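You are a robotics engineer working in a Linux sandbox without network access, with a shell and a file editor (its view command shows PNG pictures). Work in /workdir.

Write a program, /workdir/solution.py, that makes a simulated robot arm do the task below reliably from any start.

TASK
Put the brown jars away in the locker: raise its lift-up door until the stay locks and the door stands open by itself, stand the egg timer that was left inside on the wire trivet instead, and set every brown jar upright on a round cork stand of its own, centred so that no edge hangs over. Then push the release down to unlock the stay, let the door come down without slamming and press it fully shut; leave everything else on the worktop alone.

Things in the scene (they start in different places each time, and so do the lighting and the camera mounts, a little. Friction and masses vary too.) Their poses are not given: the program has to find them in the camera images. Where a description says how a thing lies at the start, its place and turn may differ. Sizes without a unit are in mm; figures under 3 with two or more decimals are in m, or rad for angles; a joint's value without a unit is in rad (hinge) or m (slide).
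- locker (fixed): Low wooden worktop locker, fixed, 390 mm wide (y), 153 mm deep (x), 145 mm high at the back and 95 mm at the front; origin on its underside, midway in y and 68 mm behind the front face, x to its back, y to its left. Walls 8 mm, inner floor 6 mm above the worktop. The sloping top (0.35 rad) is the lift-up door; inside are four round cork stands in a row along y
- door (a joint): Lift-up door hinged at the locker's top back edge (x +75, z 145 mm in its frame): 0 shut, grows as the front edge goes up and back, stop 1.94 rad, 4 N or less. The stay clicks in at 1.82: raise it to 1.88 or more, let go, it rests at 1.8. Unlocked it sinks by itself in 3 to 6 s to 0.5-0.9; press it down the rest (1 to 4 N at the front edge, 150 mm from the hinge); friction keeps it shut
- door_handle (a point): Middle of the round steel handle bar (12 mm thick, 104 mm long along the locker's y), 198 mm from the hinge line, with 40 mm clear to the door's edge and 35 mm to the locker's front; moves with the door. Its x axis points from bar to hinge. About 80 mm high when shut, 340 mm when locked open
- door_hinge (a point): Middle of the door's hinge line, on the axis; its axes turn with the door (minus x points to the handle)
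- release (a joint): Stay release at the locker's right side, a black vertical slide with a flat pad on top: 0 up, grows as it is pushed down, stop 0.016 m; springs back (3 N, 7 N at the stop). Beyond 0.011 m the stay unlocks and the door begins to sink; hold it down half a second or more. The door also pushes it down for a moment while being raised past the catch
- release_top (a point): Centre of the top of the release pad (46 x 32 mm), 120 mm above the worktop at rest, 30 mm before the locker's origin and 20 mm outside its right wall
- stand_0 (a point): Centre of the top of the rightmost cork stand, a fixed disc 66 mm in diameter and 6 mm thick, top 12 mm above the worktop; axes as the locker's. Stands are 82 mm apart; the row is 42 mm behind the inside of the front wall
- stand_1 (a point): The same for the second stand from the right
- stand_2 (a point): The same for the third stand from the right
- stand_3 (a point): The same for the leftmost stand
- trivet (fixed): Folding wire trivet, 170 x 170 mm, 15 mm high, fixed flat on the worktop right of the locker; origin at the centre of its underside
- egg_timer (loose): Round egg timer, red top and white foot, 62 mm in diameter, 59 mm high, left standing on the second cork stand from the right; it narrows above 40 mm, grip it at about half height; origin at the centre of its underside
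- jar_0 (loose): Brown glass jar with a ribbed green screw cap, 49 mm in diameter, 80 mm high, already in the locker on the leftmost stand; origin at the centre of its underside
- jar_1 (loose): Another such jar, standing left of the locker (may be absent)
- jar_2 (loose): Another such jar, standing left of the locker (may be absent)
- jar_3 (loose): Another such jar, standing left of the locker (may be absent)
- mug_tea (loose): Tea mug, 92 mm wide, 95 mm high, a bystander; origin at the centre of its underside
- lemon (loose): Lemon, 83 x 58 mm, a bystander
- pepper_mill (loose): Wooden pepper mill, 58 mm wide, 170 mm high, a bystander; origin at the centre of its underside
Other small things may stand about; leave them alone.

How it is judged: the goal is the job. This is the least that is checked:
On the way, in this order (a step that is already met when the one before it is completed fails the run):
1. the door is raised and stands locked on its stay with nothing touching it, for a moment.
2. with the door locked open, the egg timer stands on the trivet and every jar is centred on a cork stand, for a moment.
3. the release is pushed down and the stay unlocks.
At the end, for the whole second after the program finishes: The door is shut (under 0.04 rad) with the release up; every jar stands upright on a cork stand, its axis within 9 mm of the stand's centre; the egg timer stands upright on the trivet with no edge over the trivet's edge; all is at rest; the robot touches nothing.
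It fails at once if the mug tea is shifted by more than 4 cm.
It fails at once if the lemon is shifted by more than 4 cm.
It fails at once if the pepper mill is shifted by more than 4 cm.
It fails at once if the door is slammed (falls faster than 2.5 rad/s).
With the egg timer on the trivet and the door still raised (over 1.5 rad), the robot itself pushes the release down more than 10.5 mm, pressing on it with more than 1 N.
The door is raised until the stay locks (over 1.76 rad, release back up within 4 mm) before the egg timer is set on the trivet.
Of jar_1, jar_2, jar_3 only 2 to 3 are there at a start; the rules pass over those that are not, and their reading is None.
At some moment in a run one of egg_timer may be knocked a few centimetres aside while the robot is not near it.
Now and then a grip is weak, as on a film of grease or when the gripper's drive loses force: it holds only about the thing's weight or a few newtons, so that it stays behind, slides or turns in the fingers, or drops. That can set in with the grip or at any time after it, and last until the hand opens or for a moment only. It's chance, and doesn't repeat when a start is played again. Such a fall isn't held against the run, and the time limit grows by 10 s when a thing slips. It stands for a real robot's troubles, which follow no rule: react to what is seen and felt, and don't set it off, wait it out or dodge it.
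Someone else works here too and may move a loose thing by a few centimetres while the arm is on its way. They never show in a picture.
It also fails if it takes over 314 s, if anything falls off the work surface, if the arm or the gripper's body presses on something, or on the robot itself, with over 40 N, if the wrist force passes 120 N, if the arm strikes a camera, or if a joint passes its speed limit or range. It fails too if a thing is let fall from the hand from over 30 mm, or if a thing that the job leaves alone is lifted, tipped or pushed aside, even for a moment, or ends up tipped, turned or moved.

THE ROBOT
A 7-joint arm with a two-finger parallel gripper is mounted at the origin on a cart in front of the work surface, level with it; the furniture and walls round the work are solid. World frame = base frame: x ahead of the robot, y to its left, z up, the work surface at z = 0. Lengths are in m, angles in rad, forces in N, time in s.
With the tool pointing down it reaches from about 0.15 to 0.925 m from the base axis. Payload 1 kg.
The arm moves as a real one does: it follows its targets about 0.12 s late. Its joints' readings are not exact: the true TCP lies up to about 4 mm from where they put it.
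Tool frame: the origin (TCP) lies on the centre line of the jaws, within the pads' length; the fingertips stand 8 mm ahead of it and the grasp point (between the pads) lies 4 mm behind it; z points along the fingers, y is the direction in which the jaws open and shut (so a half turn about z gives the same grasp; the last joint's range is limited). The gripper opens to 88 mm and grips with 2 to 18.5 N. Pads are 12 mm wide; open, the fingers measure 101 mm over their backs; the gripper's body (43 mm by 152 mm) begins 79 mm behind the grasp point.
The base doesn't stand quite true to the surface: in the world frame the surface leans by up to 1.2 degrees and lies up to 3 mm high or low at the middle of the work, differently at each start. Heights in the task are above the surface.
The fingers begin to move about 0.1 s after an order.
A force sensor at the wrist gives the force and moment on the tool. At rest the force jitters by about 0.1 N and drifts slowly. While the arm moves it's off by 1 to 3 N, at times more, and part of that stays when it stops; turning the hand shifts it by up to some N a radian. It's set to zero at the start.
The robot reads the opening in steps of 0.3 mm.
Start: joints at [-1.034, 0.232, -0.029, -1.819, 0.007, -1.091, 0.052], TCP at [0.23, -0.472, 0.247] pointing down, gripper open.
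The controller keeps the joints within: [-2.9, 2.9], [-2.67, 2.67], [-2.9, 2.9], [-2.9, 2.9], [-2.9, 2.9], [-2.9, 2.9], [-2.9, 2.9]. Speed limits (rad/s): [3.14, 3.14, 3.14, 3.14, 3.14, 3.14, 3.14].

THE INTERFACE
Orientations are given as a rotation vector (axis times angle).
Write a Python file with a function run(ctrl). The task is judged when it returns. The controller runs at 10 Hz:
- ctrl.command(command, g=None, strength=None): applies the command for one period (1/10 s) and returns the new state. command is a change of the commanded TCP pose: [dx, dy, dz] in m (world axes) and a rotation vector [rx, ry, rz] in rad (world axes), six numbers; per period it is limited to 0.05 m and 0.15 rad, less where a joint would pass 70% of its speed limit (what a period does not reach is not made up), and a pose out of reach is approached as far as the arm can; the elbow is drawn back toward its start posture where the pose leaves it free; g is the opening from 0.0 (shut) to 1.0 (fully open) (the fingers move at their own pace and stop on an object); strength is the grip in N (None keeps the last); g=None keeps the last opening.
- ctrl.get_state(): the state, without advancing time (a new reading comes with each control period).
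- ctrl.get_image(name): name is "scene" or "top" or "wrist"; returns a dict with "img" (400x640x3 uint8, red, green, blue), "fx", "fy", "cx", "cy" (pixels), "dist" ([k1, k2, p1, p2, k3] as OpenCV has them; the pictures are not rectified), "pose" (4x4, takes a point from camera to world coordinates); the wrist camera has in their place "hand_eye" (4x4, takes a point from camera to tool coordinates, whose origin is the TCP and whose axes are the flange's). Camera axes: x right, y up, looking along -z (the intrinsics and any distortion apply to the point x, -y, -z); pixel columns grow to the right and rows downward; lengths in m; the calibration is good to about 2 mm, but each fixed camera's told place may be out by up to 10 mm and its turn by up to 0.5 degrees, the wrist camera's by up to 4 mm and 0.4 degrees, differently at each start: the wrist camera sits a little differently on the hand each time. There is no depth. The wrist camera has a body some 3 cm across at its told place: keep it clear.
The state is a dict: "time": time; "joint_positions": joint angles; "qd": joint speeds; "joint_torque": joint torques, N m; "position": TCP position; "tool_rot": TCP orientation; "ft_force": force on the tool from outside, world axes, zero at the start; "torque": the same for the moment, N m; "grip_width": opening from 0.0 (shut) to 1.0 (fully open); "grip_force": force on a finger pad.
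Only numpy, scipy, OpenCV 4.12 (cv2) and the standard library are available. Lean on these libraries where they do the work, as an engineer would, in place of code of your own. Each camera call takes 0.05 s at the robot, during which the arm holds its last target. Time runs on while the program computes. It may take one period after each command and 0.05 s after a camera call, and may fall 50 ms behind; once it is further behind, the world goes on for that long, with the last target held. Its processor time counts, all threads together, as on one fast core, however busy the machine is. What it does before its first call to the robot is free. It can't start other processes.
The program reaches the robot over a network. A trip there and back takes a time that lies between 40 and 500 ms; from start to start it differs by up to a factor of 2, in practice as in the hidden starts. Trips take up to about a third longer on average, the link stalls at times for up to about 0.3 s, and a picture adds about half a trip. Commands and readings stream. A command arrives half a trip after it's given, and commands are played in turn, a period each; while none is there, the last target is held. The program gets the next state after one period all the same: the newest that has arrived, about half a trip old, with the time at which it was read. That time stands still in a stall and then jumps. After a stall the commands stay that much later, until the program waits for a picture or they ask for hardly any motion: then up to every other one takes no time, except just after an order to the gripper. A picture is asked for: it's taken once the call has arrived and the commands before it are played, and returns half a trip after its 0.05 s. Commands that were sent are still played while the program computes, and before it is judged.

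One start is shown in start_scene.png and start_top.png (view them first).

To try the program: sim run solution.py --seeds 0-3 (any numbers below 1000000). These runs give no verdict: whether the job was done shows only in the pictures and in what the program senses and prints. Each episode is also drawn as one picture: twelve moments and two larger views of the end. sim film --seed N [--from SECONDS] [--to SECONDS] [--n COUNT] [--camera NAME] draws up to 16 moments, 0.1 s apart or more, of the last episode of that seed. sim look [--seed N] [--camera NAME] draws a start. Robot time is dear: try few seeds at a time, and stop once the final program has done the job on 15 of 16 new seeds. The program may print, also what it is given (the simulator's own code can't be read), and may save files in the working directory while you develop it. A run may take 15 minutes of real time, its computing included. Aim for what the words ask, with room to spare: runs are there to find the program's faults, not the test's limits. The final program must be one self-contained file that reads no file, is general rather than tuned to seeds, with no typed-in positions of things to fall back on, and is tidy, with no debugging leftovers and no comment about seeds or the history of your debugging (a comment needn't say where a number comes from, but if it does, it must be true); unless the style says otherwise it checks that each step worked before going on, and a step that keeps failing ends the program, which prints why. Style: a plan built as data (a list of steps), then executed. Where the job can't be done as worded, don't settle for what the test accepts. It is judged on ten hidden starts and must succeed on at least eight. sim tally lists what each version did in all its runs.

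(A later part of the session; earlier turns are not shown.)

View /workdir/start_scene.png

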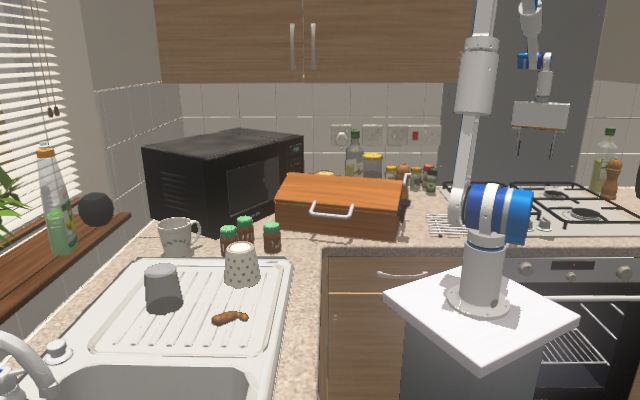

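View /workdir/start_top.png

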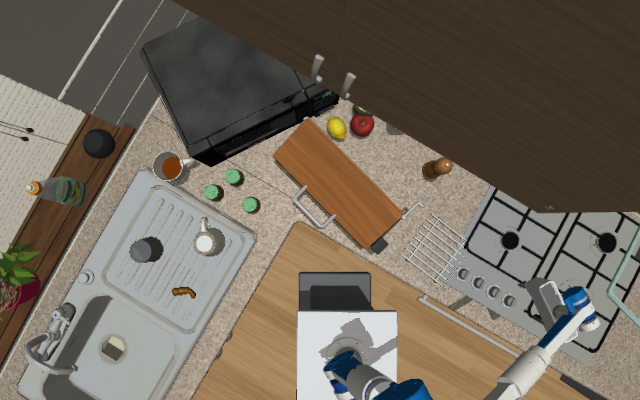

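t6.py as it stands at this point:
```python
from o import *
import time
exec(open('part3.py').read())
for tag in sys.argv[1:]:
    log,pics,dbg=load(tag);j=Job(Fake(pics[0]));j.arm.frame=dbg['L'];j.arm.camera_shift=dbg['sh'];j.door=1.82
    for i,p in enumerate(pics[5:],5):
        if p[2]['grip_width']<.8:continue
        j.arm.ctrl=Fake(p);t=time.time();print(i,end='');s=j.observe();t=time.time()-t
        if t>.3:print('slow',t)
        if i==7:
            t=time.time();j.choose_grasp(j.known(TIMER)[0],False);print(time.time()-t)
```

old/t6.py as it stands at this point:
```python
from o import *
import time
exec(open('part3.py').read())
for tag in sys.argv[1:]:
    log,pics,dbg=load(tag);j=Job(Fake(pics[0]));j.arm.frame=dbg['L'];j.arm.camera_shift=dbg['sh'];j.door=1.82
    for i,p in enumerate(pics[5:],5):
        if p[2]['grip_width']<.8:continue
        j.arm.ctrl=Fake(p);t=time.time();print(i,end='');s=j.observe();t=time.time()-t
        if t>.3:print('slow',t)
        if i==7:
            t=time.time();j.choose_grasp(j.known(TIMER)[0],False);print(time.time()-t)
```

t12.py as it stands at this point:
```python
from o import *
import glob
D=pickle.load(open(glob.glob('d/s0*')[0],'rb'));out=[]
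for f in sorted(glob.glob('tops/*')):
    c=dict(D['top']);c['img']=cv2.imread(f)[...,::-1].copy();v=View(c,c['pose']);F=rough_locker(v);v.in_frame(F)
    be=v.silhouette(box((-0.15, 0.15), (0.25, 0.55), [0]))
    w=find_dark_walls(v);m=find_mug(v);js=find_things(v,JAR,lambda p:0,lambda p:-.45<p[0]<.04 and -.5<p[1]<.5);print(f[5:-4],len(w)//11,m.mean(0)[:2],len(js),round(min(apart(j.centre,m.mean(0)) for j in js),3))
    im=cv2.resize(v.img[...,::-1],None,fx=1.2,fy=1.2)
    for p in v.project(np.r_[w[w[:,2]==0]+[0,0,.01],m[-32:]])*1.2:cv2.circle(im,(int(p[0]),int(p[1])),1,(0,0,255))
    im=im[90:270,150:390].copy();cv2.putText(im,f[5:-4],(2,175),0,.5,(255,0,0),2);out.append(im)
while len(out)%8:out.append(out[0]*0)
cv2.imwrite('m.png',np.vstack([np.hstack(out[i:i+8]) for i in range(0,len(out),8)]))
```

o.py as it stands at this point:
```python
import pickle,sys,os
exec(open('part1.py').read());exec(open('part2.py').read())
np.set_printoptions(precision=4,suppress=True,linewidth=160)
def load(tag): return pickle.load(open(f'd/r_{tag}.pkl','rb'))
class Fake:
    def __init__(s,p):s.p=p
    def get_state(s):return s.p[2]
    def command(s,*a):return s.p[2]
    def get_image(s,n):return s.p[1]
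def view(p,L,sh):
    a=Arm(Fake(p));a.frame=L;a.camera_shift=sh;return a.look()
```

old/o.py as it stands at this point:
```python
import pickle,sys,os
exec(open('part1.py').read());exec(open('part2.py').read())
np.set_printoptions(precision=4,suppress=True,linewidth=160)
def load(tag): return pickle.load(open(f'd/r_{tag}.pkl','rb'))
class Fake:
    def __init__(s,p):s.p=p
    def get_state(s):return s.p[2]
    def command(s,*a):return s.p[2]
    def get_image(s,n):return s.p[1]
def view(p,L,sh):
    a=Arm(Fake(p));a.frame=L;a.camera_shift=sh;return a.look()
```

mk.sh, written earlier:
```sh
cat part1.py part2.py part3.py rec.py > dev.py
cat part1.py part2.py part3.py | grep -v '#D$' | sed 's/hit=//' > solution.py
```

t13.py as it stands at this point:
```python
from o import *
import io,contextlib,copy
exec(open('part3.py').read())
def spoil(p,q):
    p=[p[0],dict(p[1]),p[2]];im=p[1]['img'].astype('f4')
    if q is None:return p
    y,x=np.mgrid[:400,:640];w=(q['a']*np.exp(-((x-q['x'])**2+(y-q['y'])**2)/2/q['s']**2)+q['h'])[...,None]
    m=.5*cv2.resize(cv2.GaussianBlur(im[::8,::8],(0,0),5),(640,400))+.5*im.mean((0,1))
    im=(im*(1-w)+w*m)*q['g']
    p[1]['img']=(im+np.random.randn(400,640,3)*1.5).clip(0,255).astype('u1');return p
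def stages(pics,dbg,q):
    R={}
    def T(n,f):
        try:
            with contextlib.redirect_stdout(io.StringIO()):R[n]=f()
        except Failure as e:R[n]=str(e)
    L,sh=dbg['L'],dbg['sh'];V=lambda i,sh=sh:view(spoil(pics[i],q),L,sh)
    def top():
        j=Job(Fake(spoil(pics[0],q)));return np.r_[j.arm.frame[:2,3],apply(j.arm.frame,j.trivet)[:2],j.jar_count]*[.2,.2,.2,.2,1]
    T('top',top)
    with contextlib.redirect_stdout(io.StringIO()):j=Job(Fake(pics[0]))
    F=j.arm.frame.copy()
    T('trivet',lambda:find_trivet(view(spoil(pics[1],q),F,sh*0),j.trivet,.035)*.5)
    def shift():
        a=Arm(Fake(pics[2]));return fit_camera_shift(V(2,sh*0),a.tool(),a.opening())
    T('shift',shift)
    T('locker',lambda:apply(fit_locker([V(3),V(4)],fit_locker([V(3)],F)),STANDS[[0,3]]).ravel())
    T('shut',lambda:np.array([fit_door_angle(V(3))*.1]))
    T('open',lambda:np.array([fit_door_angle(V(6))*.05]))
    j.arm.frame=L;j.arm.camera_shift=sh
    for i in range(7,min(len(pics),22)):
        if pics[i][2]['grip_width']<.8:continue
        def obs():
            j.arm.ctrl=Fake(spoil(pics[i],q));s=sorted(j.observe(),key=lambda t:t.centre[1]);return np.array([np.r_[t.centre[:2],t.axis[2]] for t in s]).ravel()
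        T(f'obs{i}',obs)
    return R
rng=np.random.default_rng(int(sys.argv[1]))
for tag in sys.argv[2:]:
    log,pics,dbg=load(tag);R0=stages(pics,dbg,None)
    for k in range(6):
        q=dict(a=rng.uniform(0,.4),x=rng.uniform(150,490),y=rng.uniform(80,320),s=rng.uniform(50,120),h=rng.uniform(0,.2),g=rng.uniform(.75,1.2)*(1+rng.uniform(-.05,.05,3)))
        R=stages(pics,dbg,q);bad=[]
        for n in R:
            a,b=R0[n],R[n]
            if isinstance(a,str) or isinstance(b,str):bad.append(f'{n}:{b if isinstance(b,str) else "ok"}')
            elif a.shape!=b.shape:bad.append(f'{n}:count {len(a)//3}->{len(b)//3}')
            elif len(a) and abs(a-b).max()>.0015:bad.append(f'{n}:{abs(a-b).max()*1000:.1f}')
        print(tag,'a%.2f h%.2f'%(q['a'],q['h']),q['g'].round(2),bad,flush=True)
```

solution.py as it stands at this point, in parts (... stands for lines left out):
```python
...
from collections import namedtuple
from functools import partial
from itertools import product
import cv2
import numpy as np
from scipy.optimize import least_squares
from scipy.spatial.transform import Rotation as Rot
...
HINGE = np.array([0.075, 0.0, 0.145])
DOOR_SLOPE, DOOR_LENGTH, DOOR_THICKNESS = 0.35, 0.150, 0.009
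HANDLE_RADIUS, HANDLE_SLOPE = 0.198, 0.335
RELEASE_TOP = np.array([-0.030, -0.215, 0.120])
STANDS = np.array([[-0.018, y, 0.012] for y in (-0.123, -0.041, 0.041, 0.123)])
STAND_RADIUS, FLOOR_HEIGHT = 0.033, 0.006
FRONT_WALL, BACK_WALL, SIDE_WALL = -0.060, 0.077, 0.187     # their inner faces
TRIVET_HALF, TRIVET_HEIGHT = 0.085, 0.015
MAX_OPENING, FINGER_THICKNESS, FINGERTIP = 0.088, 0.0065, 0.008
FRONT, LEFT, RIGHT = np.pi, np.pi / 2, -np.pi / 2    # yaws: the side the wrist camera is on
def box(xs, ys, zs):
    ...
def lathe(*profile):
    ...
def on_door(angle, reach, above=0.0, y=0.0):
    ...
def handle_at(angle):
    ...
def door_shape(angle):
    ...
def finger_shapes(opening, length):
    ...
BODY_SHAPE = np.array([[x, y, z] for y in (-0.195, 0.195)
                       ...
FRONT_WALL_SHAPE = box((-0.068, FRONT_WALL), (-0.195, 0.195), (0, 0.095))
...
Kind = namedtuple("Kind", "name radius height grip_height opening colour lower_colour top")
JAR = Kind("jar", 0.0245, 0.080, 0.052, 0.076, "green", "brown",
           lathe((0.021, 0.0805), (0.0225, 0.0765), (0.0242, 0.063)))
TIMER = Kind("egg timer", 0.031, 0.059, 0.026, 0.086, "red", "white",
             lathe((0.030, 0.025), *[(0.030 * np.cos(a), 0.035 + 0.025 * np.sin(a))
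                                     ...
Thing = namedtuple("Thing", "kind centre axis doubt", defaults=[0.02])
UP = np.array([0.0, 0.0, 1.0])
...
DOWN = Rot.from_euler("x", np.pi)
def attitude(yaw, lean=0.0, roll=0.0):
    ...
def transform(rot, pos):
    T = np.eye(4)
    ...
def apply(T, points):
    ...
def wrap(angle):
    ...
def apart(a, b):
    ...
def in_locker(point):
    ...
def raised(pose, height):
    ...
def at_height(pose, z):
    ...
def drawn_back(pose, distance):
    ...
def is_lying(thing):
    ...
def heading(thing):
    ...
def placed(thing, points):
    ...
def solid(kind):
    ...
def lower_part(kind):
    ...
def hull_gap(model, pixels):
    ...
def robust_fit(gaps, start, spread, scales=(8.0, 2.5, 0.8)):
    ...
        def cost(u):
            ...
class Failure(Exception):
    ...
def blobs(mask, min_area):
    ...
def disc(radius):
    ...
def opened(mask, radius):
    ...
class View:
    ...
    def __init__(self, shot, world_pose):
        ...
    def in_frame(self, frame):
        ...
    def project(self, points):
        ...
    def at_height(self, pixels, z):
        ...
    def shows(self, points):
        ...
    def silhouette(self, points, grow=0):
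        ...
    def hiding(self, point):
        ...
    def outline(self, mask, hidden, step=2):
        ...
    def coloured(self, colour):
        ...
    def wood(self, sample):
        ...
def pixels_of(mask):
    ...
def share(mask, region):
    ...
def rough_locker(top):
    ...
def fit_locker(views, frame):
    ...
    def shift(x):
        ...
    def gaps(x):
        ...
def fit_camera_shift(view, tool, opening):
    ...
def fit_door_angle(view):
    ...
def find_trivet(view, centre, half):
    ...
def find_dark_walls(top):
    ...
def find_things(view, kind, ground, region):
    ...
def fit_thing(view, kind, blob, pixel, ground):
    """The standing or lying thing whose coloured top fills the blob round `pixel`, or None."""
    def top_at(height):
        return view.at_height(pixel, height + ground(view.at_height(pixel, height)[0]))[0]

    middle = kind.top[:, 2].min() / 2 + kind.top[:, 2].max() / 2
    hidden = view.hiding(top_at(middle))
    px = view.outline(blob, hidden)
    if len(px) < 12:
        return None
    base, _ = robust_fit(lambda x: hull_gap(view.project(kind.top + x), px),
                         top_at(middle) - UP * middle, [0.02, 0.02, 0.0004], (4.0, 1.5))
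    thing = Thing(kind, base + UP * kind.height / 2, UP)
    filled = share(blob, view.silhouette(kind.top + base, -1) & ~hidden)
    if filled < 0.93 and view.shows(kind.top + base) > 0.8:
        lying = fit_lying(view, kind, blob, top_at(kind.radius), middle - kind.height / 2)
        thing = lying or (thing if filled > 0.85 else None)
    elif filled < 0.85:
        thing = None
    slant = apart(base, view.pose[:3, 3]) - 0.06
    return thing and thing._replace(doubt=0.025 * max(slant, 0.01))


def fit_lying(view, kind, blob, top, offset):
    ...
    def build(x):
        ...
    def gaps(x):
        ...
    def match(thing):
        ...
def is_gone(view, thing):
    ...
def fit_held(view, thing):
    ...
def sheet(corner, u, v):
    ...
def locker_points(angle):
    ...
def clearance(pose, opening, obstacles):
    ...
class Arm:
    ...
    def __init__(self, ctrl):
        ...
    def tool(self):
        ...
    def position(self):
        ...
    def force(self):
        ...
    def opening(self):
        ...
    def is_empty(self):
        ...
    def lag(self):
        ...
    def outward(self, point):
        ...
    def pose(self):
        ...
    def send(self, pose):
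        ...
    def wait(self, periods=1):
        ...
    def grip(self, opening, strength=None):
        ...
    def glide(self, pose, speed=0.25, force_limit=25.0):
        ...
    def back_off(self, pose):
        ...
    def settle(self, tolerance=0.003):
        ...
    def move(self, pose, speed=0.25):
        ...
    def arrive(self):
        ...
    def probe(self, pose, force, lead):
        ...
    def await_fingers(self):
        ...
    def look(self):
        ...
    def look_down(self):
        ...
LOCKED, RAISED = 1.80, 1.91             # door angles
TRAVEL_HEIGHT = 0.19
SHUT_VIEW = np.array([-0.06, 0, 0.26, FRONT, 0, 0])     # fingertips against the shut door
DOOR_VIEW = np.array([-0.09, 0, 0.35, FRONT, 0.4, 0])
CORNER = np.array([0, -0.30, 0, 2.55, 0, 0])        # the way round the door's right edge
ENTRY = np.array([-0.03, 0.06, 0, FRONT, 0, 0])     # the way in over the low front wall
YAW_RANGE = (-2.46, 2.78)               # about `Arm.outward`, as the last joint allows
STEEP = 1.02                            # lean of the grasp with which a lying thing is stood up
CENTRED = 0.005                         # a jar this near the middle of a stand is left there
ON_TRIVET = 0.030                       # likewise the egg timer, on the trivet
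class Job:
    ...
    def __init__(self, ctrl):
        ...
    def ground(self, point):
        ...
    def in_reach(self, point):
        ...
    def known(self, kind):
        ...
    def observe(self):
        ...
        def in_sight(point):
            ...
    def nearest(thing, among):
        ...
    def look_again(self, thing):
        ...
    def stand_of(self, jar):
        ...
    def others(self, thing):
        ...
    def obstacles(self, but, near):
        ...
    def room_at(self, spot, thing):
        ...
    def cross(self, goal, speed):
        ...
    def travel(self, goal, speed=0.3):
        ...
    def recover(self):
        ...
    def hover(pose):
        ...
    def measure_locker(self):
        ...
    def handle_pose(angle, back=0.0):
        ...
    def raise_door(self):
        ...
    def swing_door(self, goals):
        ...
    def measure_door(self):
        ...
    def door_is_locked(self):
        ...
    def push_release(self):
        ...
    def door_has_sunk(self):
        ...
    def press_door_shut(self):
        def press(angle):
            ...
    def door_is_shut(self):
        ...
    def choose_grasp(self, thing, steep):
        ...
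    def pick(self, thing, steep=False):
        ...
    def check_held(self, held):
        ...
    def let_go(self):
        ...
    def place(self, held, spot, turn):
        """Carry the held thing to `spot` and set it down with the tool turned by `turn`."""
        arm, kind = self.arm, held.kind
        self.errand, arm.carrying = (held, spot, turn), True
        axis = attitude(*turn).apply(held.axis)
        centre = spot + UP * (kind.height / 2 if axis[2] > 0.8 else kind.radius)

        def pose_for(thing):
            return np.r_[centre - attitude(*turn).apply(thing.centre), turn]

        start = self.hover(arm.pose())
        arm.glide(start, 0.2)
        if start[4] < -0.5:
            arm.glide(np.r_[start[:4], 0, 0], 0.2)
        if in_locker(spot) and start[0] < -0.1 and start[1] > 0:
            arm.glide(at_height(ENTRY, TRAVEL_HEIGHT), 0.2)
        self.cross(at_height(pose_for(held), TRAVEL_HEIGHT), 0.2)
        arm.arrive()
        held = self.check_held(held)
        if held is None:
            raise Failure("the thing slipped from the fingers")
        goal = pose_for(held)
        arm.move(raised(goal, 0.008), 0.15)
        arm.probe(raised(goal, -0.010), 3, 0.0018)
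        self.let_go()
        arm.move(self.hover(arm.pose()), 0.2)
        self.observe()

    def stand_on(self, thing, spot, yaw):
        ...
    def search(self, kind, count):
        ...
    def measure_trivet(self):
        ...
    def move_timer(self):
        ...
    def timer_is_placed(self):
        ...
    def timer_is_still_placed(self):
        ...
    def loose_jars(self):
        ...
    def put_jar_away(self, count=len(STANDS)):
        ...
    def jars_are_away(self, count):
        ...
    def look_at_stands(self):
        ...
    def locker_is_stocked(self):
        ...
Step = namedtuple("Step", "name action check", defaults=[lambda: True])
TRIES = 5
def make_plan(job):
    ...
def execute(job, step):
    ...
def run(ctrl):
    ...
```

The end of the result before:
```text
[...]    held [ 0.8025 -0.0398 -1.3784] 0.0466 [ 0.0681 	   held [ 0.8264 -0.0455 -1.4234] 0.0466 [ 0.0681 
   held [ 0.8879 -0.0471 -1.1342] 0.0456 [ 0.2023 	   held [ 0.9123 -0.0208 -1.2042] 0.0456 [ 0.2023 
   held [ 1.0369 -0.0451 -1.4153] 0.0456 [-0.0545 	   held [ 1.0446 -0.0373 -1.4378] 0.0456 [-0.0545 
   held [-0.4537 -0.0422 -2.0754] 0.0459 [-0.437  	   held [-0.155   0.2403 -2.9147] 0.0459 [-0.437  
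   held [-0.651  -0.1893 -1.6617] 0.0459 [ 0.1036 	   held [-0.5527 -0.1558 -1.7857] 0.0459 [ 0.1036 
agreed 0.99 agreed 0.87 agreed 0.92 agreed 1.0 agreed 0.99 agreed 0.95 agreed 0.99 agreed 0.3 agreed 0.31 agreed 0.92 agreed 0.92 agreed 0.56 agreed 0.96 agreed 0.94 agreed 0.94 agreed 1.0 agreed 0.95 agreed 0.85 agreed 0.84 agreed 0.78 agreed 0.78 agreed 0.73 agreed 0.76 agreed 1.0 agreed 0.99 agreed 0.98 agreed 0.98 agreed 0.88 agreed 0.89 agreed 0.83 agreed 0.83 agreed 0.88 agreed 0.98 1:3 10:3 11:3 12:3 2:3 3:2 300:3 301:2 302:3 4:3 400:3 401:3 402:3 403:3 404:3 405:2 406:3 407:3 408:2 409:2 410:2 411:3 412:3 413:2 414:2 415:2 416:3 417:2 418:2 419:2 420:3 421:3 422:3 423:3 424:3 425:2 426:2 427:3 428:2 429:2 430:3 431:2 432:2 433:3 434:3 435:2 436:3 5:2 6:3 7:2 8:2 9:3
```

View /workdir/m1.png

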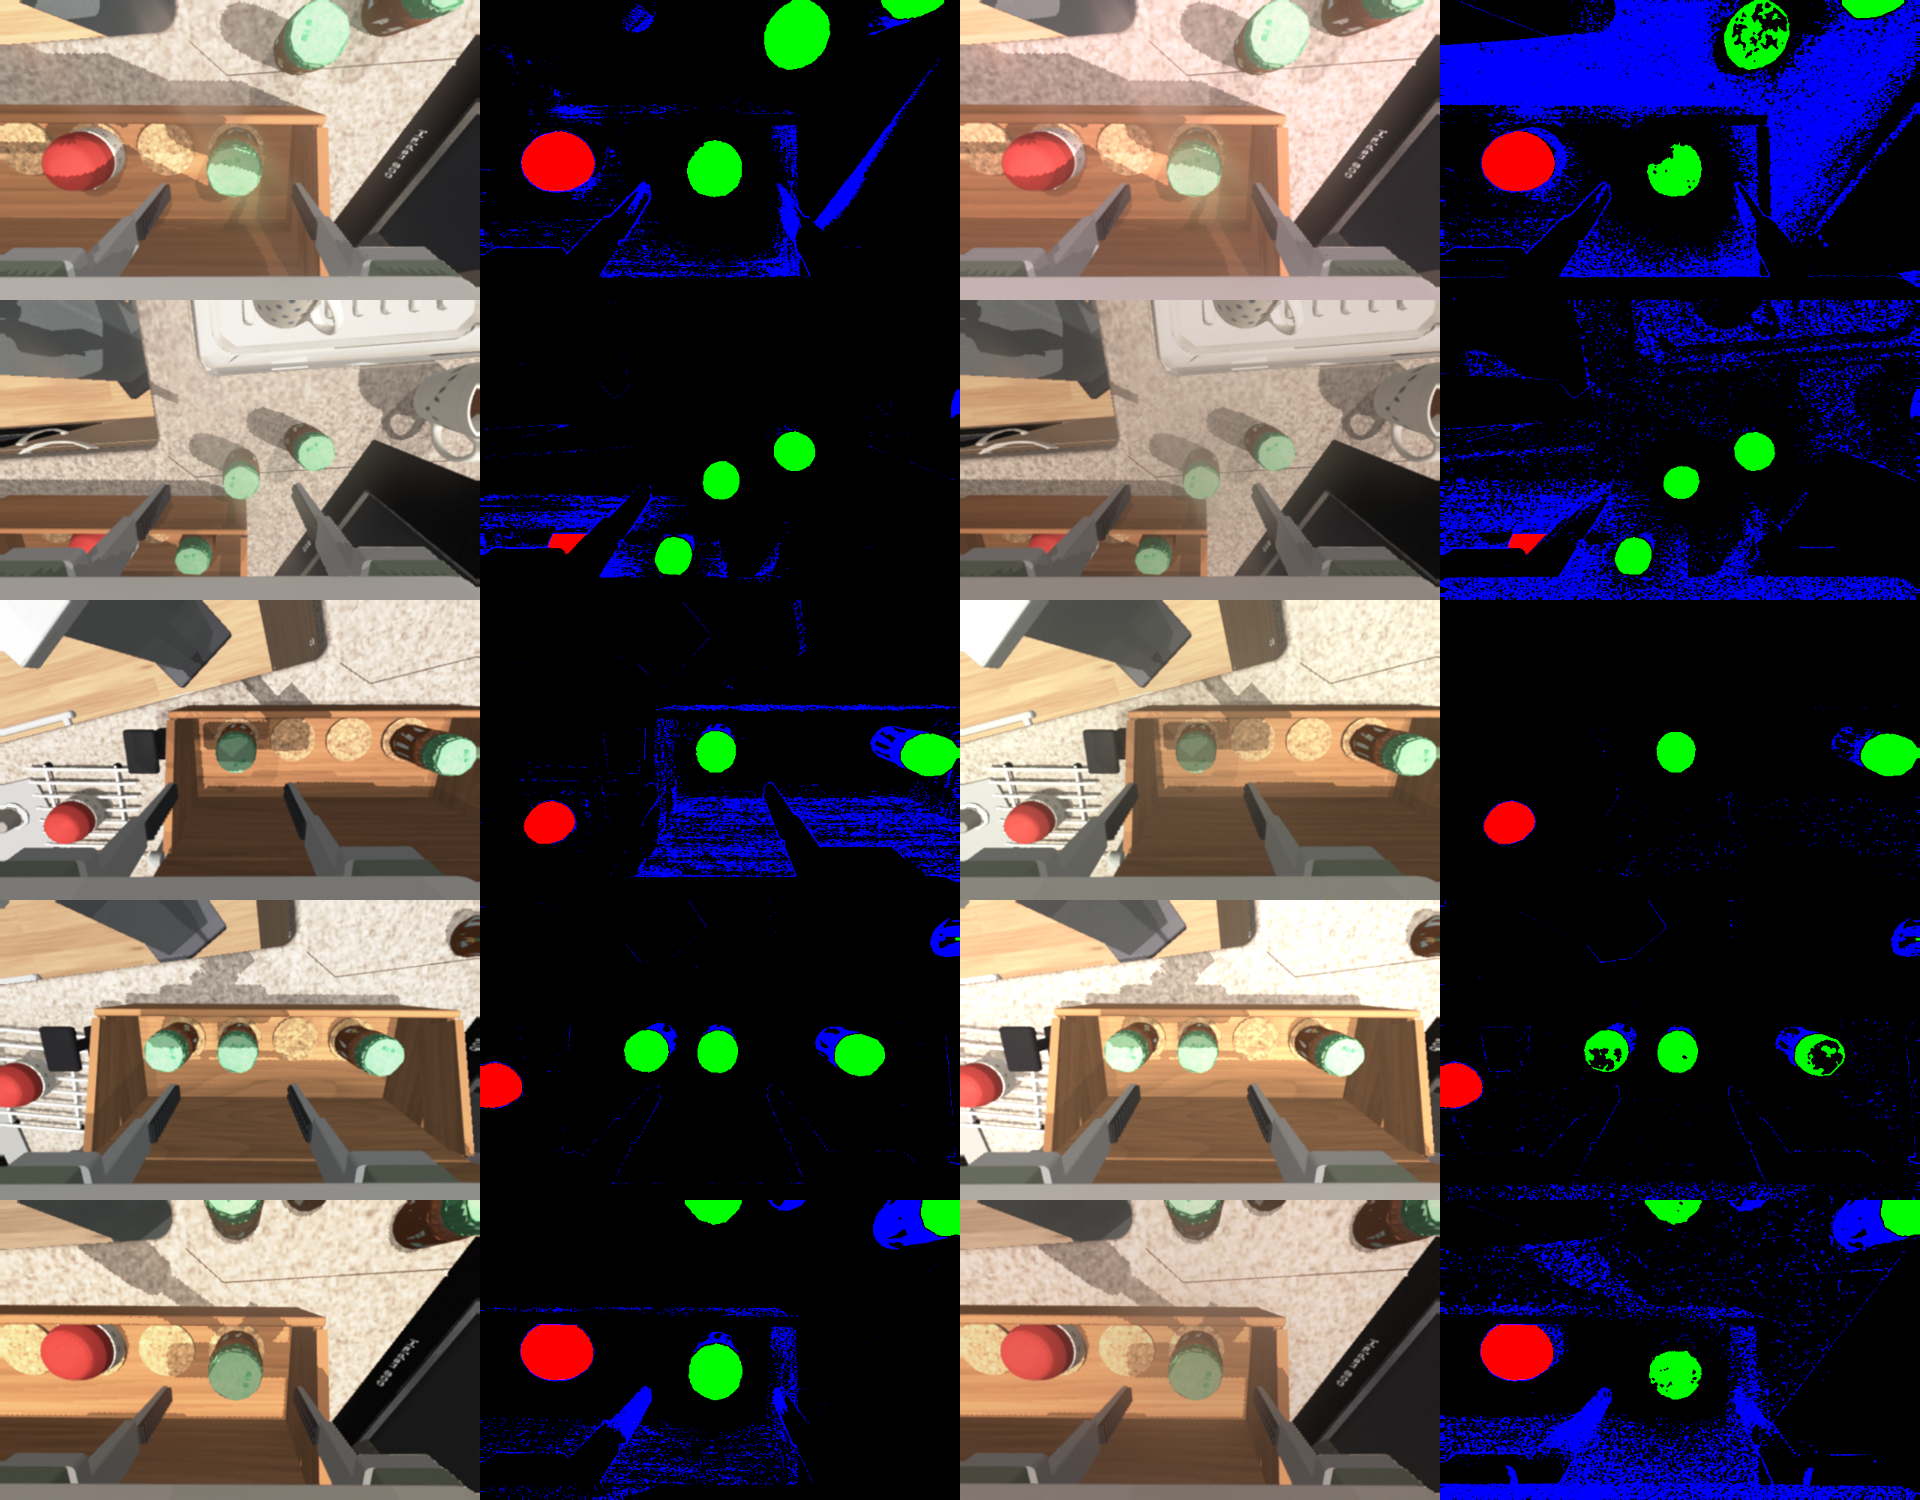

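```bash
cd /workdir && python3 - <<'E'
s=open('part1.py').read()
s=s.replace('''    thing = Thing(kind, base + UP * kind.height / 2, UP)
''','''    around = view.silhouette(kind.top * [1.6, 1.6, 1] + base) & ~view.silhouette(kind.top + base, 1)
    if share(blob, around) > 0.5:       # a tinted surface, not a top
        return None
    thing = Thing(kind, base + UP * kind.height / 2, UP)
''',1)
open('part1.py','w').write(s)
s=open('t13.py').read()
s=s.replace("bad.append(f'{n}:count {len(a)//3}->{len(b)//3}')","bad.append(f'{n}:count {len(a)//3}->{len(b)//3}'+(str(b.round(3)) if len(b)>len(a) else ''))")
open('t13.py','w').write(s)
E
export OMP_NUM_THREADS=1; (python3 t13.py 1 510625 328423 > a1 2>&1 &  python3 t13.py 3 504963 219161 > a3 2>&1 & python3 t13.py 4 249812 > a4 2>&1 & python3 t6.py 249812 510625 328423 332221 439388 160235 504963 219161 > n7.txt; wait); cat a1 a3 a4 | grep -v '\[\]$'; diff <(grep obs n6.txt) <(grep obs n7.txt); python3 t12.py | grep -v lying | awk '{printf "%s",$(NF-1)}'
cat > t16.py <<'E'
from o import *
import glob,time
exec(open('part3.py').read())
D=pickle.load(open(glob.glob('d/s0*')[0],'rb'));log,pics,dbg=load('219161')
import io,contextlib
for f in sorted(glob.glob('tops/*')):
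    c=dict(D['top']);c['img']=cv2.imread(f)[...,::-1].copy()
    with contextlib.redirect_stdout(io.StringIO()) as o:
        j=Job(Fake(['top',c,pics[0][2]]));j.door=1.8;r=[]
        for jar in sorted(j.loose_jars(),key=lambda t:t.centre[1]):
            try:
                g,op=j.choose_grasp(jar,False);r.append('%.0f'%(1000*float(o.getvalue().split()[-1]))+('n' if op<.07 else '')+('l' if g[4] else ''))
            except Failure:r.append('NONE')
            j.things=j.others(jar)
    print(f[5:-4],*r,end=' | ')
E
echo; python3 t16.py; sh mk.sh; awk 'length>100' solution.py
```

```text
510625 a0.08 h0.10 [1.25 1.22 1.2 ] ['obs21:count 2->1']
510625 a0.11 h0.02 [1.06 1.04 1.07] ['locker:1.7']
328423 a0.29 h0.13 [1.16 1.07 1.11] ['obs7:count 1->2[-0.025 -0.046  1.    -0.201  0.064  0.   ]']
504963 a0.05 h0.12 [1.13 1.06 1.1 ] ['obs7:count 3->2', 'obs10:count 2->1', 'obs11:6.3']
504963 a0.31 h0.02 [1.09 1.02 1.06] ['obs10:count 2->1']
219161 a0.31 h0.02 [0.81 0.87 0.81] ['top:7 jars are seen beside the locker']
219161 a0.27 h0.13 [0.99 0.96 0.98] ['obs7:2.6', 'obs10:count 1->0']
249812 a0.22 h0.16 [1.18 1.25 1.24] ['obs15:count 1->0', 'obs16:count 3->1', 'obs17:count 1->0']
249812 a0.38 h0.13 [1.18 1.15 1.22] ['obs16:1000.0']
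249812 a0.20 h0.14 [1.06 1.09 1.08] ['obs15:count 1->0', 'obs17:16.4']
249812 a0.07 h0.08 [1.03 1.13 1.09] ['obs15:count 1->0', 'obs16:count 3->2', 'obs17:count 1->0']
3333323233333332332223322232223333322322322332323223
1 32 27 29l | 10 21 54 92 | 11 26 47 30l | 12 38 26 19l | 2 24 20l 24l | 3 75 30 | 300 20 24 26l | 301 21 23 | 302 23 37 25l | 4 44 20 19l | 400 23 39 58 | 401 24 20 27l | 402 26 27 21l | 403 72 25l 15l | 404 22 21 29l | 405 26 46 | 406 23 41 29l | 407 78 18l 23 | 408 41 29l | 409 61 21 | 410 43 28 | 411 23 65 22l | 412 47 46 24l | 413 14l 23l | 414 37 20 | 415 52 21l | 416 22 11l 25l | 417 63 23 | 418 32 20l | 419 22 23 | 420 39 61 7l | 421 39 21 20l | 422 65 23 30l | 423 40 21 22 | 424 27 21 29l | 425 62 25l | 426 57 52 | 427 42 12l 21l | 428 40 20 | 429 27 43 | 430 30 50 20 | 431 30 29l | 432 60 29 | 433 84 22 22l | 434 42 21l 15l | 435 26 10l | 436 26 26l 21l | 5 50 28 | 6 28 37 20l | 7 98 19l | 8 18l 26 | 9 52 41 21l |
```

```bash
cd /workdir && cat > t17.py <<'E'
from o import *
import glob,io,contextlib
D=pickle.load(open(glob.glob('d/s0*')[0],'rb'))
for f in sorted(glob.glob('tops/*')):
    r=[]
    for g in(1,.95,.97,1.02,1.04):
        c=dict(D['top']);c['img']=(cv2.imread(f)[...,::-1]*[1,g,1]).clip(0,255).astype('u1');v=View(c,c['pose'])
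        if g==1:F=rough_locker(v)
        with contextlib.redirect_stdout(io.StringIO()):js=find_things(v.in_frame(F),JAR,lambda p:0,lambda p:-.45<p[0]<.04 and -.5<p[1]<.5)
        r.append(len(js))
    if len(set(r))>1:print(f,r,[j.centre[:2].round(2) for j in js])
E
python3 t17.py
```

```text
tops/302.png [3, 3, 3, 3, 4] [array([-0.16,  0.3 ]), array([-0.16,  0.2 ]), array([-0.17,  0.12]), array([-0.31, -0.09])]
tops/415.png [2, 2, 2, 2, 3] [array([-0.15,  0.22]), array([-0.38,  0.45]), array([-0.24,  0.2 ])]
tops/416.png [3, 3, 3, 3, 5] [array([-0.13,  0.23]), array([-0.21,  0.26]), array([-0.45,  0.4 ]), array([-0.39,  0.42]), array([-0.17,  0.15])]
tops/420.png [3, 3, 3, 3, 4] [array([-0.26,  0.28]), array([-0.23,  0.15]), array([-0.18,  0.06]), array([-0.39,  0.17])]
tops/428.png [2, 2, 2, 2, 3] [array([-0.4 ,  0.44]), array([-0.21,  0.22]), array([-0.19,  0.12])]
tops/430.png [3, 3, 3, 3, 4] [array([-0.21,  0.26]), array([-0.15,  0.15]), array([-0.2 ,  0.07]), array([-0.37,  0.21])]
```

```bash
cd /workdir && sim run dev.py --seeds 300,301,302,435 > r1.txt 2>&1; grep -v '^ *\(obs\|agreed\|held\|door [0-9]\)' r1.txt | cut -c1-200
```

```text
seed 300: ran (177.76 s, 0.39 s of it while the program computed)
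  peaks (forces smoothed over 0.04 s; joint_speed as a share of its limit): {'wrist_N': 21.05, 'joint_speed': 0.64}; upsets: ['jar_1 was moved 15 mm at 11.2 s']
  printed:
      3.1 s  done: measure the trivet
       shift [ 0.0021 -0.0009  0.002 ] L [0.5359 0.0515 0.0001] [ 0.0137 -0.0126 -0.7719] trivet [ 0.0965 -0.318   0.015 ]
     13.4 s  done: measure the locker
       give [0.0019 0.0035 0.0003] 10.007288353174804 [-0.2674  5.8209 -0.2758]
     36.1 s  done: raise the door until it locks
       grasp (array([-0.018 , -0.041 ,  0.038 ,  3.1416,  0.12  ,  0.    ]), 0.086) 0.024107572359212067
       grasp (array([-0.0141, -0.0329,  0.038 ,  3.1416,  0.12  ,  0.    ]), 0.086) 0.02603703508611565
       placed True [0.2739 0.0223 4.4575] [-2.4347 -0.3744  9.1335]
     60.2 s  done: stand the egg timer on the trivet
       grasp (array([-0.1934,  0.0697,  0.052 ,  2.618 ,  0.    ,  0.    ]), 0.076) 0.023601404180028998
       grasp (array([-0.1955,  0.0528,  0.0521,  3.1416,  0.    ,  0.    ]), 0.076) 0.026952554771758647
       placed True [0.4466 0.154  0.0967] [-1.698  -0.2008  8.6465]
     86.9 s  done: get 2 jars on stands
       grasp (array([-0.196 ,  0.1487,  0.0523,  3.1416,  0.    ,  0.    ]), 0.076) 0.020290255471209852
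       grasp (array([-0.1976,  0.1484,  0.052 ,  3.1416,  0.    ,  0.    ]), 0.076) 0.022654925236138452
       placed True [ 0.1412 -0.0243  0.6798] [-2.5023 -1.7077  7.8498]
    106.9 s  done: get 3 jars on stands
       grasp (array([-0.1725,  0.2369,  0.052 ,  3.927 ,  0.12  ,  0.    ]), 0.076) 0.022189339555406126
       grasp (array([-0.1741,  0.2369,  0.0521,  3.927 ,  0.12  ,  0.    ]), 0.076) 0.022388174128355615
       placed True [ 0.3951  0.2458 -0.1265] [-2.1287 -1.3214  7.1439]
    126.9 s  done: get 4 jars on stands
             jars off centre by 1.4 1.6 1.4 1.2 mm
    130.0 s  done: keep every jar centred
    139.0 s  done: keep the egg timer on the trivet
       release [ 0.0002 -0.     -0.0147] [-5.3405 -4.8576 18.7518]
    156.8 s  done: unlock the stay
       shut [0.0001 0.0002 0.    ] [-6.553  -2.5782 11.7665]
             door at 0.000 rad
    167.1 s  done: press the door shut
    176.4 s  done: leave the egg timer on the trivet
    tag 090439
seed 301: ran (168.29 s, 0.36 s of it while the program computed)
  peaks (forces smoothed over 0.04 s; joint_speed as a share of its limit): {'wrist_N': 17.07, 'joint_speed': 0.69}; upsets: ['jar_1 was moved 23 mm at 69.9 s']
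  printed:
      2.9 s  done: measure the trivet
       shift [0.0022 0.002  0.001 ] L [ 0.5296  0.0317 -0.0025] [-0.0077  0.0173 -0.6092] trivet [ 0.0395 -0.309   0.015 ]
     13.3 s  done: measure the locker
       give [0.0017 0.0005 0.0002] 9.736392181634434 [ 0.9927  5.9352 -0.4394]
     36.7 s  done: raise the door until it locks
       grasp (array([-0.018 , -0.041 ,  0.038 ,  3.1416,  0.12  ,  0.    ]), 0.086) 0.024107572359212064
       grasp (array([-0.0128, -0.0352,  0.038 ,  3.1416,  0.12  ,  0.    ]), 0.086) 0.02675179013095507
       placed True [ 0.6236 -0.0701  1.2111] [-2.1165  0.2135  7.3004]
     63.4 s  done: stand the egg timer on the trivet
       grasp (array([-0.1319,  0.191 ,  0.052 ,  3.1416,  0.    ,  0.    ]), 0.076) 0.022809597102680167
       grasp (array([-0.1284,  0.186 ,  0.0518,  3.1416,  0.    ,  0.    ]), 0.076) 0.03010375950690253
       placed True [0.5065 0.12   0.0086] [-1.3139  0.2029  8.0086]
     92.3 s  done: get 2 jars on stands
       grasp (array([-0.1675,  0.2749,  0.0528,  3.927 ,  0.    ,  0.    ]), 0.076) 0.01915737427721368
       grasp (array([-0.1677,  0.2765,  0.0514,  3.6652,  0.12  ,  0.    ]), 0.076) 0.03499729950568483
       placed True [ 0.3974  0.0668 -0.15  ] [-1.5543 -0.4379  6.6472]
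    115.8 s  done: get 3 jars on stands
             jars off centre by 0.3 1.2 4.1 mm
    119.5 s  done: keep every jar centred
    128.4 s  done: keep the egg timer on the trivet
       release [ 0.0002  0.0001 -0.0171] [-4.7689 -0.9558 14.8437]
    147.0 s  done: unlock the stay
       shut [-0.0001  0.0001  0.0007] [-5.4649  0.0226 11.4158]
             door at 0.004 rad
    157.5 s  done: press the door shut
    166.9 s  done: leave the egg timer on the trivet
    tag 504963
seed 302: ran (185.11 s, 0.15 s of it while the program computed)
  peaks (forces smoothed over 0.04 s; joint_speed as a share of its limit): {'wrist_N': 17.13, 'joint_speed': 0.69}; upsets: ['jar_1 was moved 35 mm at 12.0 s']
  printed:
      3.2 s  done: measure the trivet
       shift [0.0045 0.0009 0.0014] L [0.5297 0.041  0.0003] [ 0.0091 -0.0185 -0.604 ] trivet [ 0.0275 -0.327   0.015 ]
     13.4 s  done: measure the locker
       give [0.0015 0.0019 0.0002] 9.610234330558221 [-0.2853  5.7554 -1.885 ]
     37.0 s  done: raise the door until it locks
       grasp (array([-0.018 , -0.041 ,  0.038 ,  3.1416,  0.12  ,  0.    ]), 0.086) 0.024107572359212064
       grasp (array([-0.0242, -0.0361,  0.0381,  3.1416,  0.    ,  0.    ]), 0.086) 0.022619472852181625
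       placed True [ 0.1884 -0.0339  2.5052] [-2.0308  0.1562  7.2031]
     62.7 s  done: stand the egg timer on the trivet
       grasp (array([-0.167 ,  0.1214,  0.052 ,  3.6652,  0.    ,  0.    ]), 0.076) 0.020891565728009712
       grasp (array([-0.1639,  0.1199,  0.052 ,  2.618 ,  0.    ,  0.    ]), 0.076) 0.02750390759615997
       placed True [0.5868 0.1039 0.2884] [-1.605  -0.8275  8.0875]
     92.6 s  done: get 2 jars on stands
       grasp (array([-0.1914,  0.1909,  0.0524,  3.1416,  0.    ,  0.    ]), 0.076) 0.05303489536049438
       grasp (array([-0.1926,  0.1902,  0.052 ,  3.1416,  0.    ,  0.    ]), 0.076) 0.0532621971046005
       placed True [ 0.2365  0.0362 -0.6551] [-2.9505 -1.6511  8.5691]
    113.2 s  done: get 3 jars on stands
       grasp (array([-0.1595,  0.3065,  0.053 ,  3.927 ,  0.12  ,  0.    ]), 0.076) 0.020388141924201457
       grasp (array([-0.1612,  0.3084,  0.0523,  3.927 ,  0.12  ,  0.    ]), 0.076) 0.02032263904641616
       placed True [0.6363 0.2194 0.6939] [-1.8796 -1.5337  7.6204]
    134.1 s  done: get 4 jars on stands
             jars off centre by 0.4 1.1 1.3 2.2 mm
    137.1 s  done: keep every jar centred
    145.9 s  done: keep the egg timer on the trivet
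       release [ 0.0001 -0.     -0.0161] [-4.7449 -1.9232 15.3977]
    164.1 s  done: unlock the stay
       shut [ 0.0003  0.0002 -0.    ] [-6.3098 -1.1677 12.5441]
             door at 0.000 rad
    174.4 s  done: press the door shut
    183.8 s  done: leave the egg timer on the trivet
    tag 219161
seed 435: ran (162.37 s, 0.14 s of it while the program computed)
  peaks (forces smoothed over 0.04 s; joint_speed as a share of its limit): {'wrist_N': 18.48, 'joint_speed': 0.68}
  printed:
      2.7 s  done: measure the trivet
       shift [0.0022 0.0023 0.0018] L [0.5327 0.0702 0.0023] [ 0.0058 -0.017  -0.6084] trivet [ 0.077  -0.3795  0.015 ]
     13.0 s  done: measure the locker
       give [0.0028 0.0027 0.0002] 11.085543419910659 [-0.6679  5.561  -1.1925]
     35.8 s  done: raise the door until it locks
       grasp (array([-0.018 , -0.041 ,  0.038 ,  3.1416,  0.12  ,  0.    ]), 0.086) 0.024107572359212064
       grasp (array([-0.0112, -0.0393,  0.038 ,  3.1416,  0.12  ,  0.    ]), 0.086) 0.027704014923946932
       placed True [ 0.5321 -0.1279  6.163 ] [-2.3505  0.1029  9.34  ]
     59.6 s  done: stand the egg timer on the trivet
       grasp (array([-0.1881,  0.2181,  0.052 ,  3.927 ,  0.    ,  0.    ]), 0.076) 0.02041465403809591
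       grasp (array([-0.1866,  0.2132,  0.0521,  2.618 ,  0.    ,  0.    ]), 0.076) 0.02270843454688526
       placed True [ 0.6583 -0.1545  2.0596] [-1.7377 -1.2603  5.7811]
     88.8 s  done: get 2 jars on stands
       grasp (array([-0.1954,  0.2919,  0.0516,  3.4034,  0.12  ,  0.    ]), 0.076) 0.027166762705503326
       grasp (array([-0.1982,  0.2916,  0.052 ,  3.4034,  0.12  ,  0.    ]), 0.076) 0.029867040668482496
       placed True [ 0.5057 -0.1445  0.0928] [-3.8613 -2.868   9.8248]
    110.5 s  done: get 3 jars on stands
             jars off centre by 0.3 1.0 3.2 mm
    114.0 s  done: keep every jar centred
    122.8 s  done: keep the egg timer on the trivet
       release [ 0.0001 -0.0001 -0.014 ] [-3.9081 -2.7688 13.1133]
    140.9 s  done: unlock the stay
       shut [0.     0.0002 0.    ] [-6.9695 -2.5675 12.0157]
             door at 0.000 rad
    151.4 s  done: press the door shut
    161.0 s  done: leave the egg timer on the trivet
    tag 003408
seed 300 drawn, picture: /workdir/pics/film_34_300.png
seed 301 drawn, picture: /workdir/pics/film_34_301.png
seed 302 drawn, picture: /workdir/pics/film_34_302.png
seed 435 drawn, picture: /workdir/pics/film_34_435.png
4 run
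```

```bash
cd /workdir && sed -i 's/arm.move(raised(goal, 0.008), 0.15)/arm.move(raised(goal, 0.013), 0.15)/' part3.py && sh mk.sh && awk 'length>100' solution.py; grep -n '_dbg\|#D\|seed\|_r=' solution.py; python3 -m pyflakes solution.py 2>&1 | head -5; sed -n '/def coloured/,/^def pixels_of/p;/^def fit_camera_shift/,/^def fit_door/p;/^def find_dark/,/^def is_gone/p' solution.py; wc -l solution.py; md5sum solution.py; sim run solution.py --seeds 500-503 > f1.txt 2>&1; grep -v ' s  done' f1.txt | cut -c1-220
```

```text
    def coloured(self, colour):
        r, g, b = self.r, self.g, self.b
        if colour == "green":
            veil = 0.25 * cv2.blur(r - g, (121, 121)).clip(0)       # glare from the surroundings
            greenness = np.min([g - r + veil, g - (r + b) / 2, g - b], 0)
            lit = opened(greenness > np.maximum(11, 6 + 0.04 * g), 1).astype(np.uint8)
            shaded = (cv2.dilate(lit, disc(5)) > 0) & (greenness > 4 + 0.05 * g)
            return closed(shaded, 1)
        if colour == "white":
            return (self.sat < 22) & (self.val > 70)
        yellowness = (g - b) / (np.abs(r - b) + 3)      # judged against the wood in the picture
        wooden = (self.sat > 80) & (self.hue > 6) & (self.hue < 18)
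        wood = np.median(yellowness[wooden]) if wooden.sum() > 8000 else 0.42
        if colour == "red":
            return ((yellowness < min(wood - 0.14, 0.25)) & (yellowness > -0.25) & (r > g)
                    & (self.sat > 90) & (self.val > 45))
        return (r - b > 12) & (yellowness < min(wood - 0.02, 0.39)) & (yellowness > 0.18)   # brown

    def wood(self, sample):
        """Pixels coloured like the wood that fills most of the mask `sample`."""
        sample = sample & (self.sat > 80) & (self.hue > 5) & (self.hue < 18)
        if sample.sum() < 200:
            raise Failure("the locker is not in view")
        hue, sat = np.median(self.hue[sample]), np.median(self.sat[sample])
        return opened(closed((np.abs(self.hue - hue) <= 2) & (self.sat > 0.72 * sat), 1), 2)


def pixels_of(mask):
def fit_camera_shift(view, tool, opening):
    """How far the wrist camera sits from its told place, from the fingertips' outline
    against the door."""
    view.in_frame(tool)
    fingers = finger_shapes(opening, 0.04)
    warmth = (view.r - view.b) / (view.val + 60.0)
    last_row = int(view.project(np.concatenate(fingers))[:, 1].min()) + 32
    grey = np.zeros_like(view.hidden)
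    for finger in fingers:
        near = view.silhouette(finger, 22)
        pad, door = np.percentile(warmth[:last_row][near[:last_row]], (8, 70))
        grey |= opened(near & (warmth < 0.38 * pad + 0.62 * door), 2)
    px = view.outline(grey, np.zeros_like(grey), 1)
    px = px[px[:, 1] < last_row]
    if len(px) < 60:
        raise Failure("the fingertips are not in view")
    shift, agreed = robust_fit(
        lambda x: np.min([hull_gap(view.project(f - x), px) for f in fingers], 0),
        np.zeros(3), [0.004] * 3)
    if agreed < 0.5 or np.abs(shift).max() > 0.009:
        raise Failure("the fingertips' outline does not fit")
    return shift


def fit_door_angle(view):
def find_dark_walls(top):
    """Points on the tall black appliance left of the locker, from its foot in the top view."""
    beside = top.silhouette(box((-0.15, 0.15), (0.25, 0.55), [0]))
    black = np.percentile(top.val[beside], 40)
    dark = blobs(opened(top.val < black + 14, 3), 3000)
    if not dark:
        raise Failure("the appliance beside the locker is not in view")
    body = max(dark, key=lambda blob: share(blob, beside)).astype(np.uint8)
    edge = cv2.findContours(cv2.dilate(body, disc(2)), cv2.RETR_EXTERNAL, cv2.CHAIN_APPROX_NONE)[0]
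    feet = top.at_height(edge[0], 0.01)
    feet = feet[(feet[:, 1] > 0.2) & (np.linalg.norm(feet, axis=1) < 0.6)]
    cells = np.unique(np.round(feet[:, :2] / 0.008), axis=0) * 0.008
    return np.concatenate([np.c_[cells, np.full(len(cells), z)] for z in np.arange(0, 0.31, 0.03)])


def find_mug(top):
    """Points on the mug beyond the jars: the strongest circle round the reddest spot, its tea."""
    region = box((-0.38, -0.1), (0.3, 0.53), [MUG_HEIGHT])
    redness = cv2.GaussianBlur((top.r - top.g) / (top.r + 20), (0, 0), 4)
    tea = pixels_of(top.silhouette(region))[redness[top.silhouette(region)].argmax()]
    radius = MUG_RADIUS * top.K[0, 0] / np.linalg.norm(region.mean(0) - top.pose[:3, 3])
    circles = cv2.HoughCircles(top.b.astype(np.uint8), cv2.HOUGH_GRADIENT, 1, radius / 2, param1=40,
                               param2=10, minRadius=int(0.85 * radius), maxRadius=int(1.2 * radius))
    centres = [] if circles is None else circles[0, :, :2]
    centre = next((c for c in centres if apart(c, tea) < 0.55 * radius), tea)
    foot = top.at_height(centre, MUG_HEIGHT)[0] - UP * MUG_HEIGHT
    return foot + lathe(*[(MUG_RADIUS + 0.008, z) for z in np.linspace(0, MUG_HEIGHT, 8)])


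def find_things(view, kind, ground, region):
    """The things of this kind within `region`; `ground(point)` is the height they rest on."""
    things = []
    for blob in blobs(opened(view.coloured(kind.colour) & ~view.hidden, 2), 60):
        for _ in range(3):      # tops may touch in the picture
            depth = cv2.distanceTransform(blob.astype(np.uint8), cv2.DIST_L2, 3)
            core = pixels_of(depth >= 0.9 * depth.max())
            pixel = core[len(core) // 2]
            top = view.at_height(pixel, kind.top[:, 2].mean())[0]
            scale = view.K[0, 0] / np.linalg.norm(top - view.pose[:3, 3])
            if depth.max() < 0.005 * scale or not region(top):
                break
            thing = fit_thing(view, kind, blob, pixel, ground)
            if thing is None:
                break
            if view.shows(placed(thing, kind.top)) > 0.8:
                things.append(thing)
            blob = blob & ~view.silhouette(placed(thing, kind.top), 4)
    return things


def fit_thing(view, kind, blob, pixel, ground):
    """The standing or lying thing whose coloured top fills the blob round `pixel`, or None."""
    def top_at(height):
        return view.at_height(pixel, height + ground(view.at_height(pixel, height)[0]))[0]

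    middle = kind.top[:, 2].min() / 2 + kind.top[:, 2].max() / 2
    hidden = view.hiding(top_at(middle))
    px = view.outline(blob, hidden)
    if len(px) < 12:
        return None
    base, _ = robust_fit(lambda x: hull_gap(view.project(kind.top + x), px),
                         top_at(middle) - UP * middle, [0.02, 0.02, 0.0004], (4.0, 1.5))
    around = view.silhouette(kind.top * [1.6, 1.6, 1] + base) & ~view.silhouette(kind.top + base, 1)
    if share(blob, around) > 0.5:       # a tinted surface, not a top
        return None
    thing = Thing(kind, base + UP * kind.height / 2, UP)
    filled = share(blob, view.silhouette(kind.top * [0.88, 0.88, 1] + base) & ~hidden)
    if filled < 0.88:
        lying, match = None, 0
        if view.shows(kind.top + base) > 0.8:
            lying, match = fit_lying(view, kind, blob, top_at(kind.radius), middle)
        thing = lying if match > max(0.5, filled - 0.1) else thing if filled > 0.75 else None
    slant = apart(base, view.pose[:3, 3]) - 0.06
    return thing and thing._replace(doubt=0.025 * max(slant, 0.01))


def fit_lying(view, kind, blob, top, middle):
    """The lying thing whose top, `middle` from its underside, is near the point `top`, fitted to
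    the outlines of the top and of the whole, and how well it fills the picture there (0 to 1)."""
    hidden, offset = view.hiding(top), middle - kind.height / 2
    lower = view.coloured(kind.lower_colour) & view.silhouette(top + lathe((kind.height, 0)), 6)
    whole = max(blobs(closed(opened(lower, 1) | blob, 4), 1), key=lambda b: (b & blob).sum())
    top_px, whole_px = view.outline(blob, hidden), view.outline(whole, hidden, 3)
    shapes = kind.top, np.r_[lower_part(kind), kind.top]

    def build(x):
        axis = np.array([np.cos(x[3]), np.sin(x[3]), 0])
        return Thing(kind, x[:3] - offset * axis, axis)

    def gaps(x):
        return np.concatenate([hull_gap(view.project(placed(build(x), shape)), px)
                               for shape, px in zip(shapes, (top_px, whole_px))])

    def match(thing):
        above, every = (view.silhouette(placed(thing, shape)) & ~hidden for shape in shapes)
        return min(share(above, blob), share(whole, above), share(whole, every & ~above))

    start = max((np.r_[top, turn] for turn in np.radians(np.arange(0, 360, 15))),
                key=lambda x: match(build(x)))
    thing = build(robust_fit(gaps, start, [0.01, 0.01, 0.001, 0.3], (4.0, 1.5))[0])
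    return thing, match(thing)


def is_gone(view, thing):
1234 solution.py
1d4a37558e0ae3b9b41f8199ff8730ee  solution.py
seed 500: ran (159.69 s, 0.25 s of it while the program computed)
  peaks (forces smoothed over 0.04 s; joint_speed as a share of its limit): {'wrist_N': 18.34, 'joint_speed': 0.64}; upsets: ['jar_1 was moved 22 mm at 14.4 s']
  printed:
             jars off centre by 0.8 1.1 1.3 mm
             door at 0.000 rad
seed 501: ran (212.73 s, 0.62 s of it while the program computed)
  peaks (forces smoothed over 0.04 s; joint_speed as a share of its limit): {'wrist_N': 19.46, 'joint_speed': 0.65}; upsets: ['egg_timer knocked at 33.5 s']
  printed:
             jars off centre by 0.8 1.5 3.0 5.6 mm
    139.1 s  not done: keep every jar centred: the check afterwards failed
             jars off centre by 0.6 1.5 6.3 1.0 mm
             door at -0.004 rad
seed 502: ran (183.72 s, 0.32 s of it while the program computed)
  peaks (forces smoothed over 0.04 s; joint_speed as a share of its limit): {'wrist_N': 17.77, 'joint_speed': 0.65}; upsets: ['egg_timer knocked at 68.0 s', 'jar_1 was moved 20 mm at 70.1 s']
  printed:
             jars off centre by 0.6 2.0 0.6 mm
    125.3 s  not done: keep the egg timer on the trivet: the check afterwards failed
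             door at 0.000 rad
seed 503: ran (163.22 s, 0.26 s of it while the program computed)
  peaks (forces smoothed over 0.04 s; joint_speed as a share of its limit): {'wrist_N': 17.33, 'joint_speed': 0.68}; upsets: ['egg_timer knocked at 7.8 s']
  printed:
             jars off centre by 1.1 1.9 1.8 mm
             door at -0.004 rad
seed 500 drawn, picture: /workdir/pics/film_38_500.png
seed 501 drawn, picture: /workdir/pics/film_38_501.png
seed 502 drawn, picture: /workdir/pics/film_38_502.png
seed 503 drawn, picture: /workdir/pics/film_38_503.png
4 run
```

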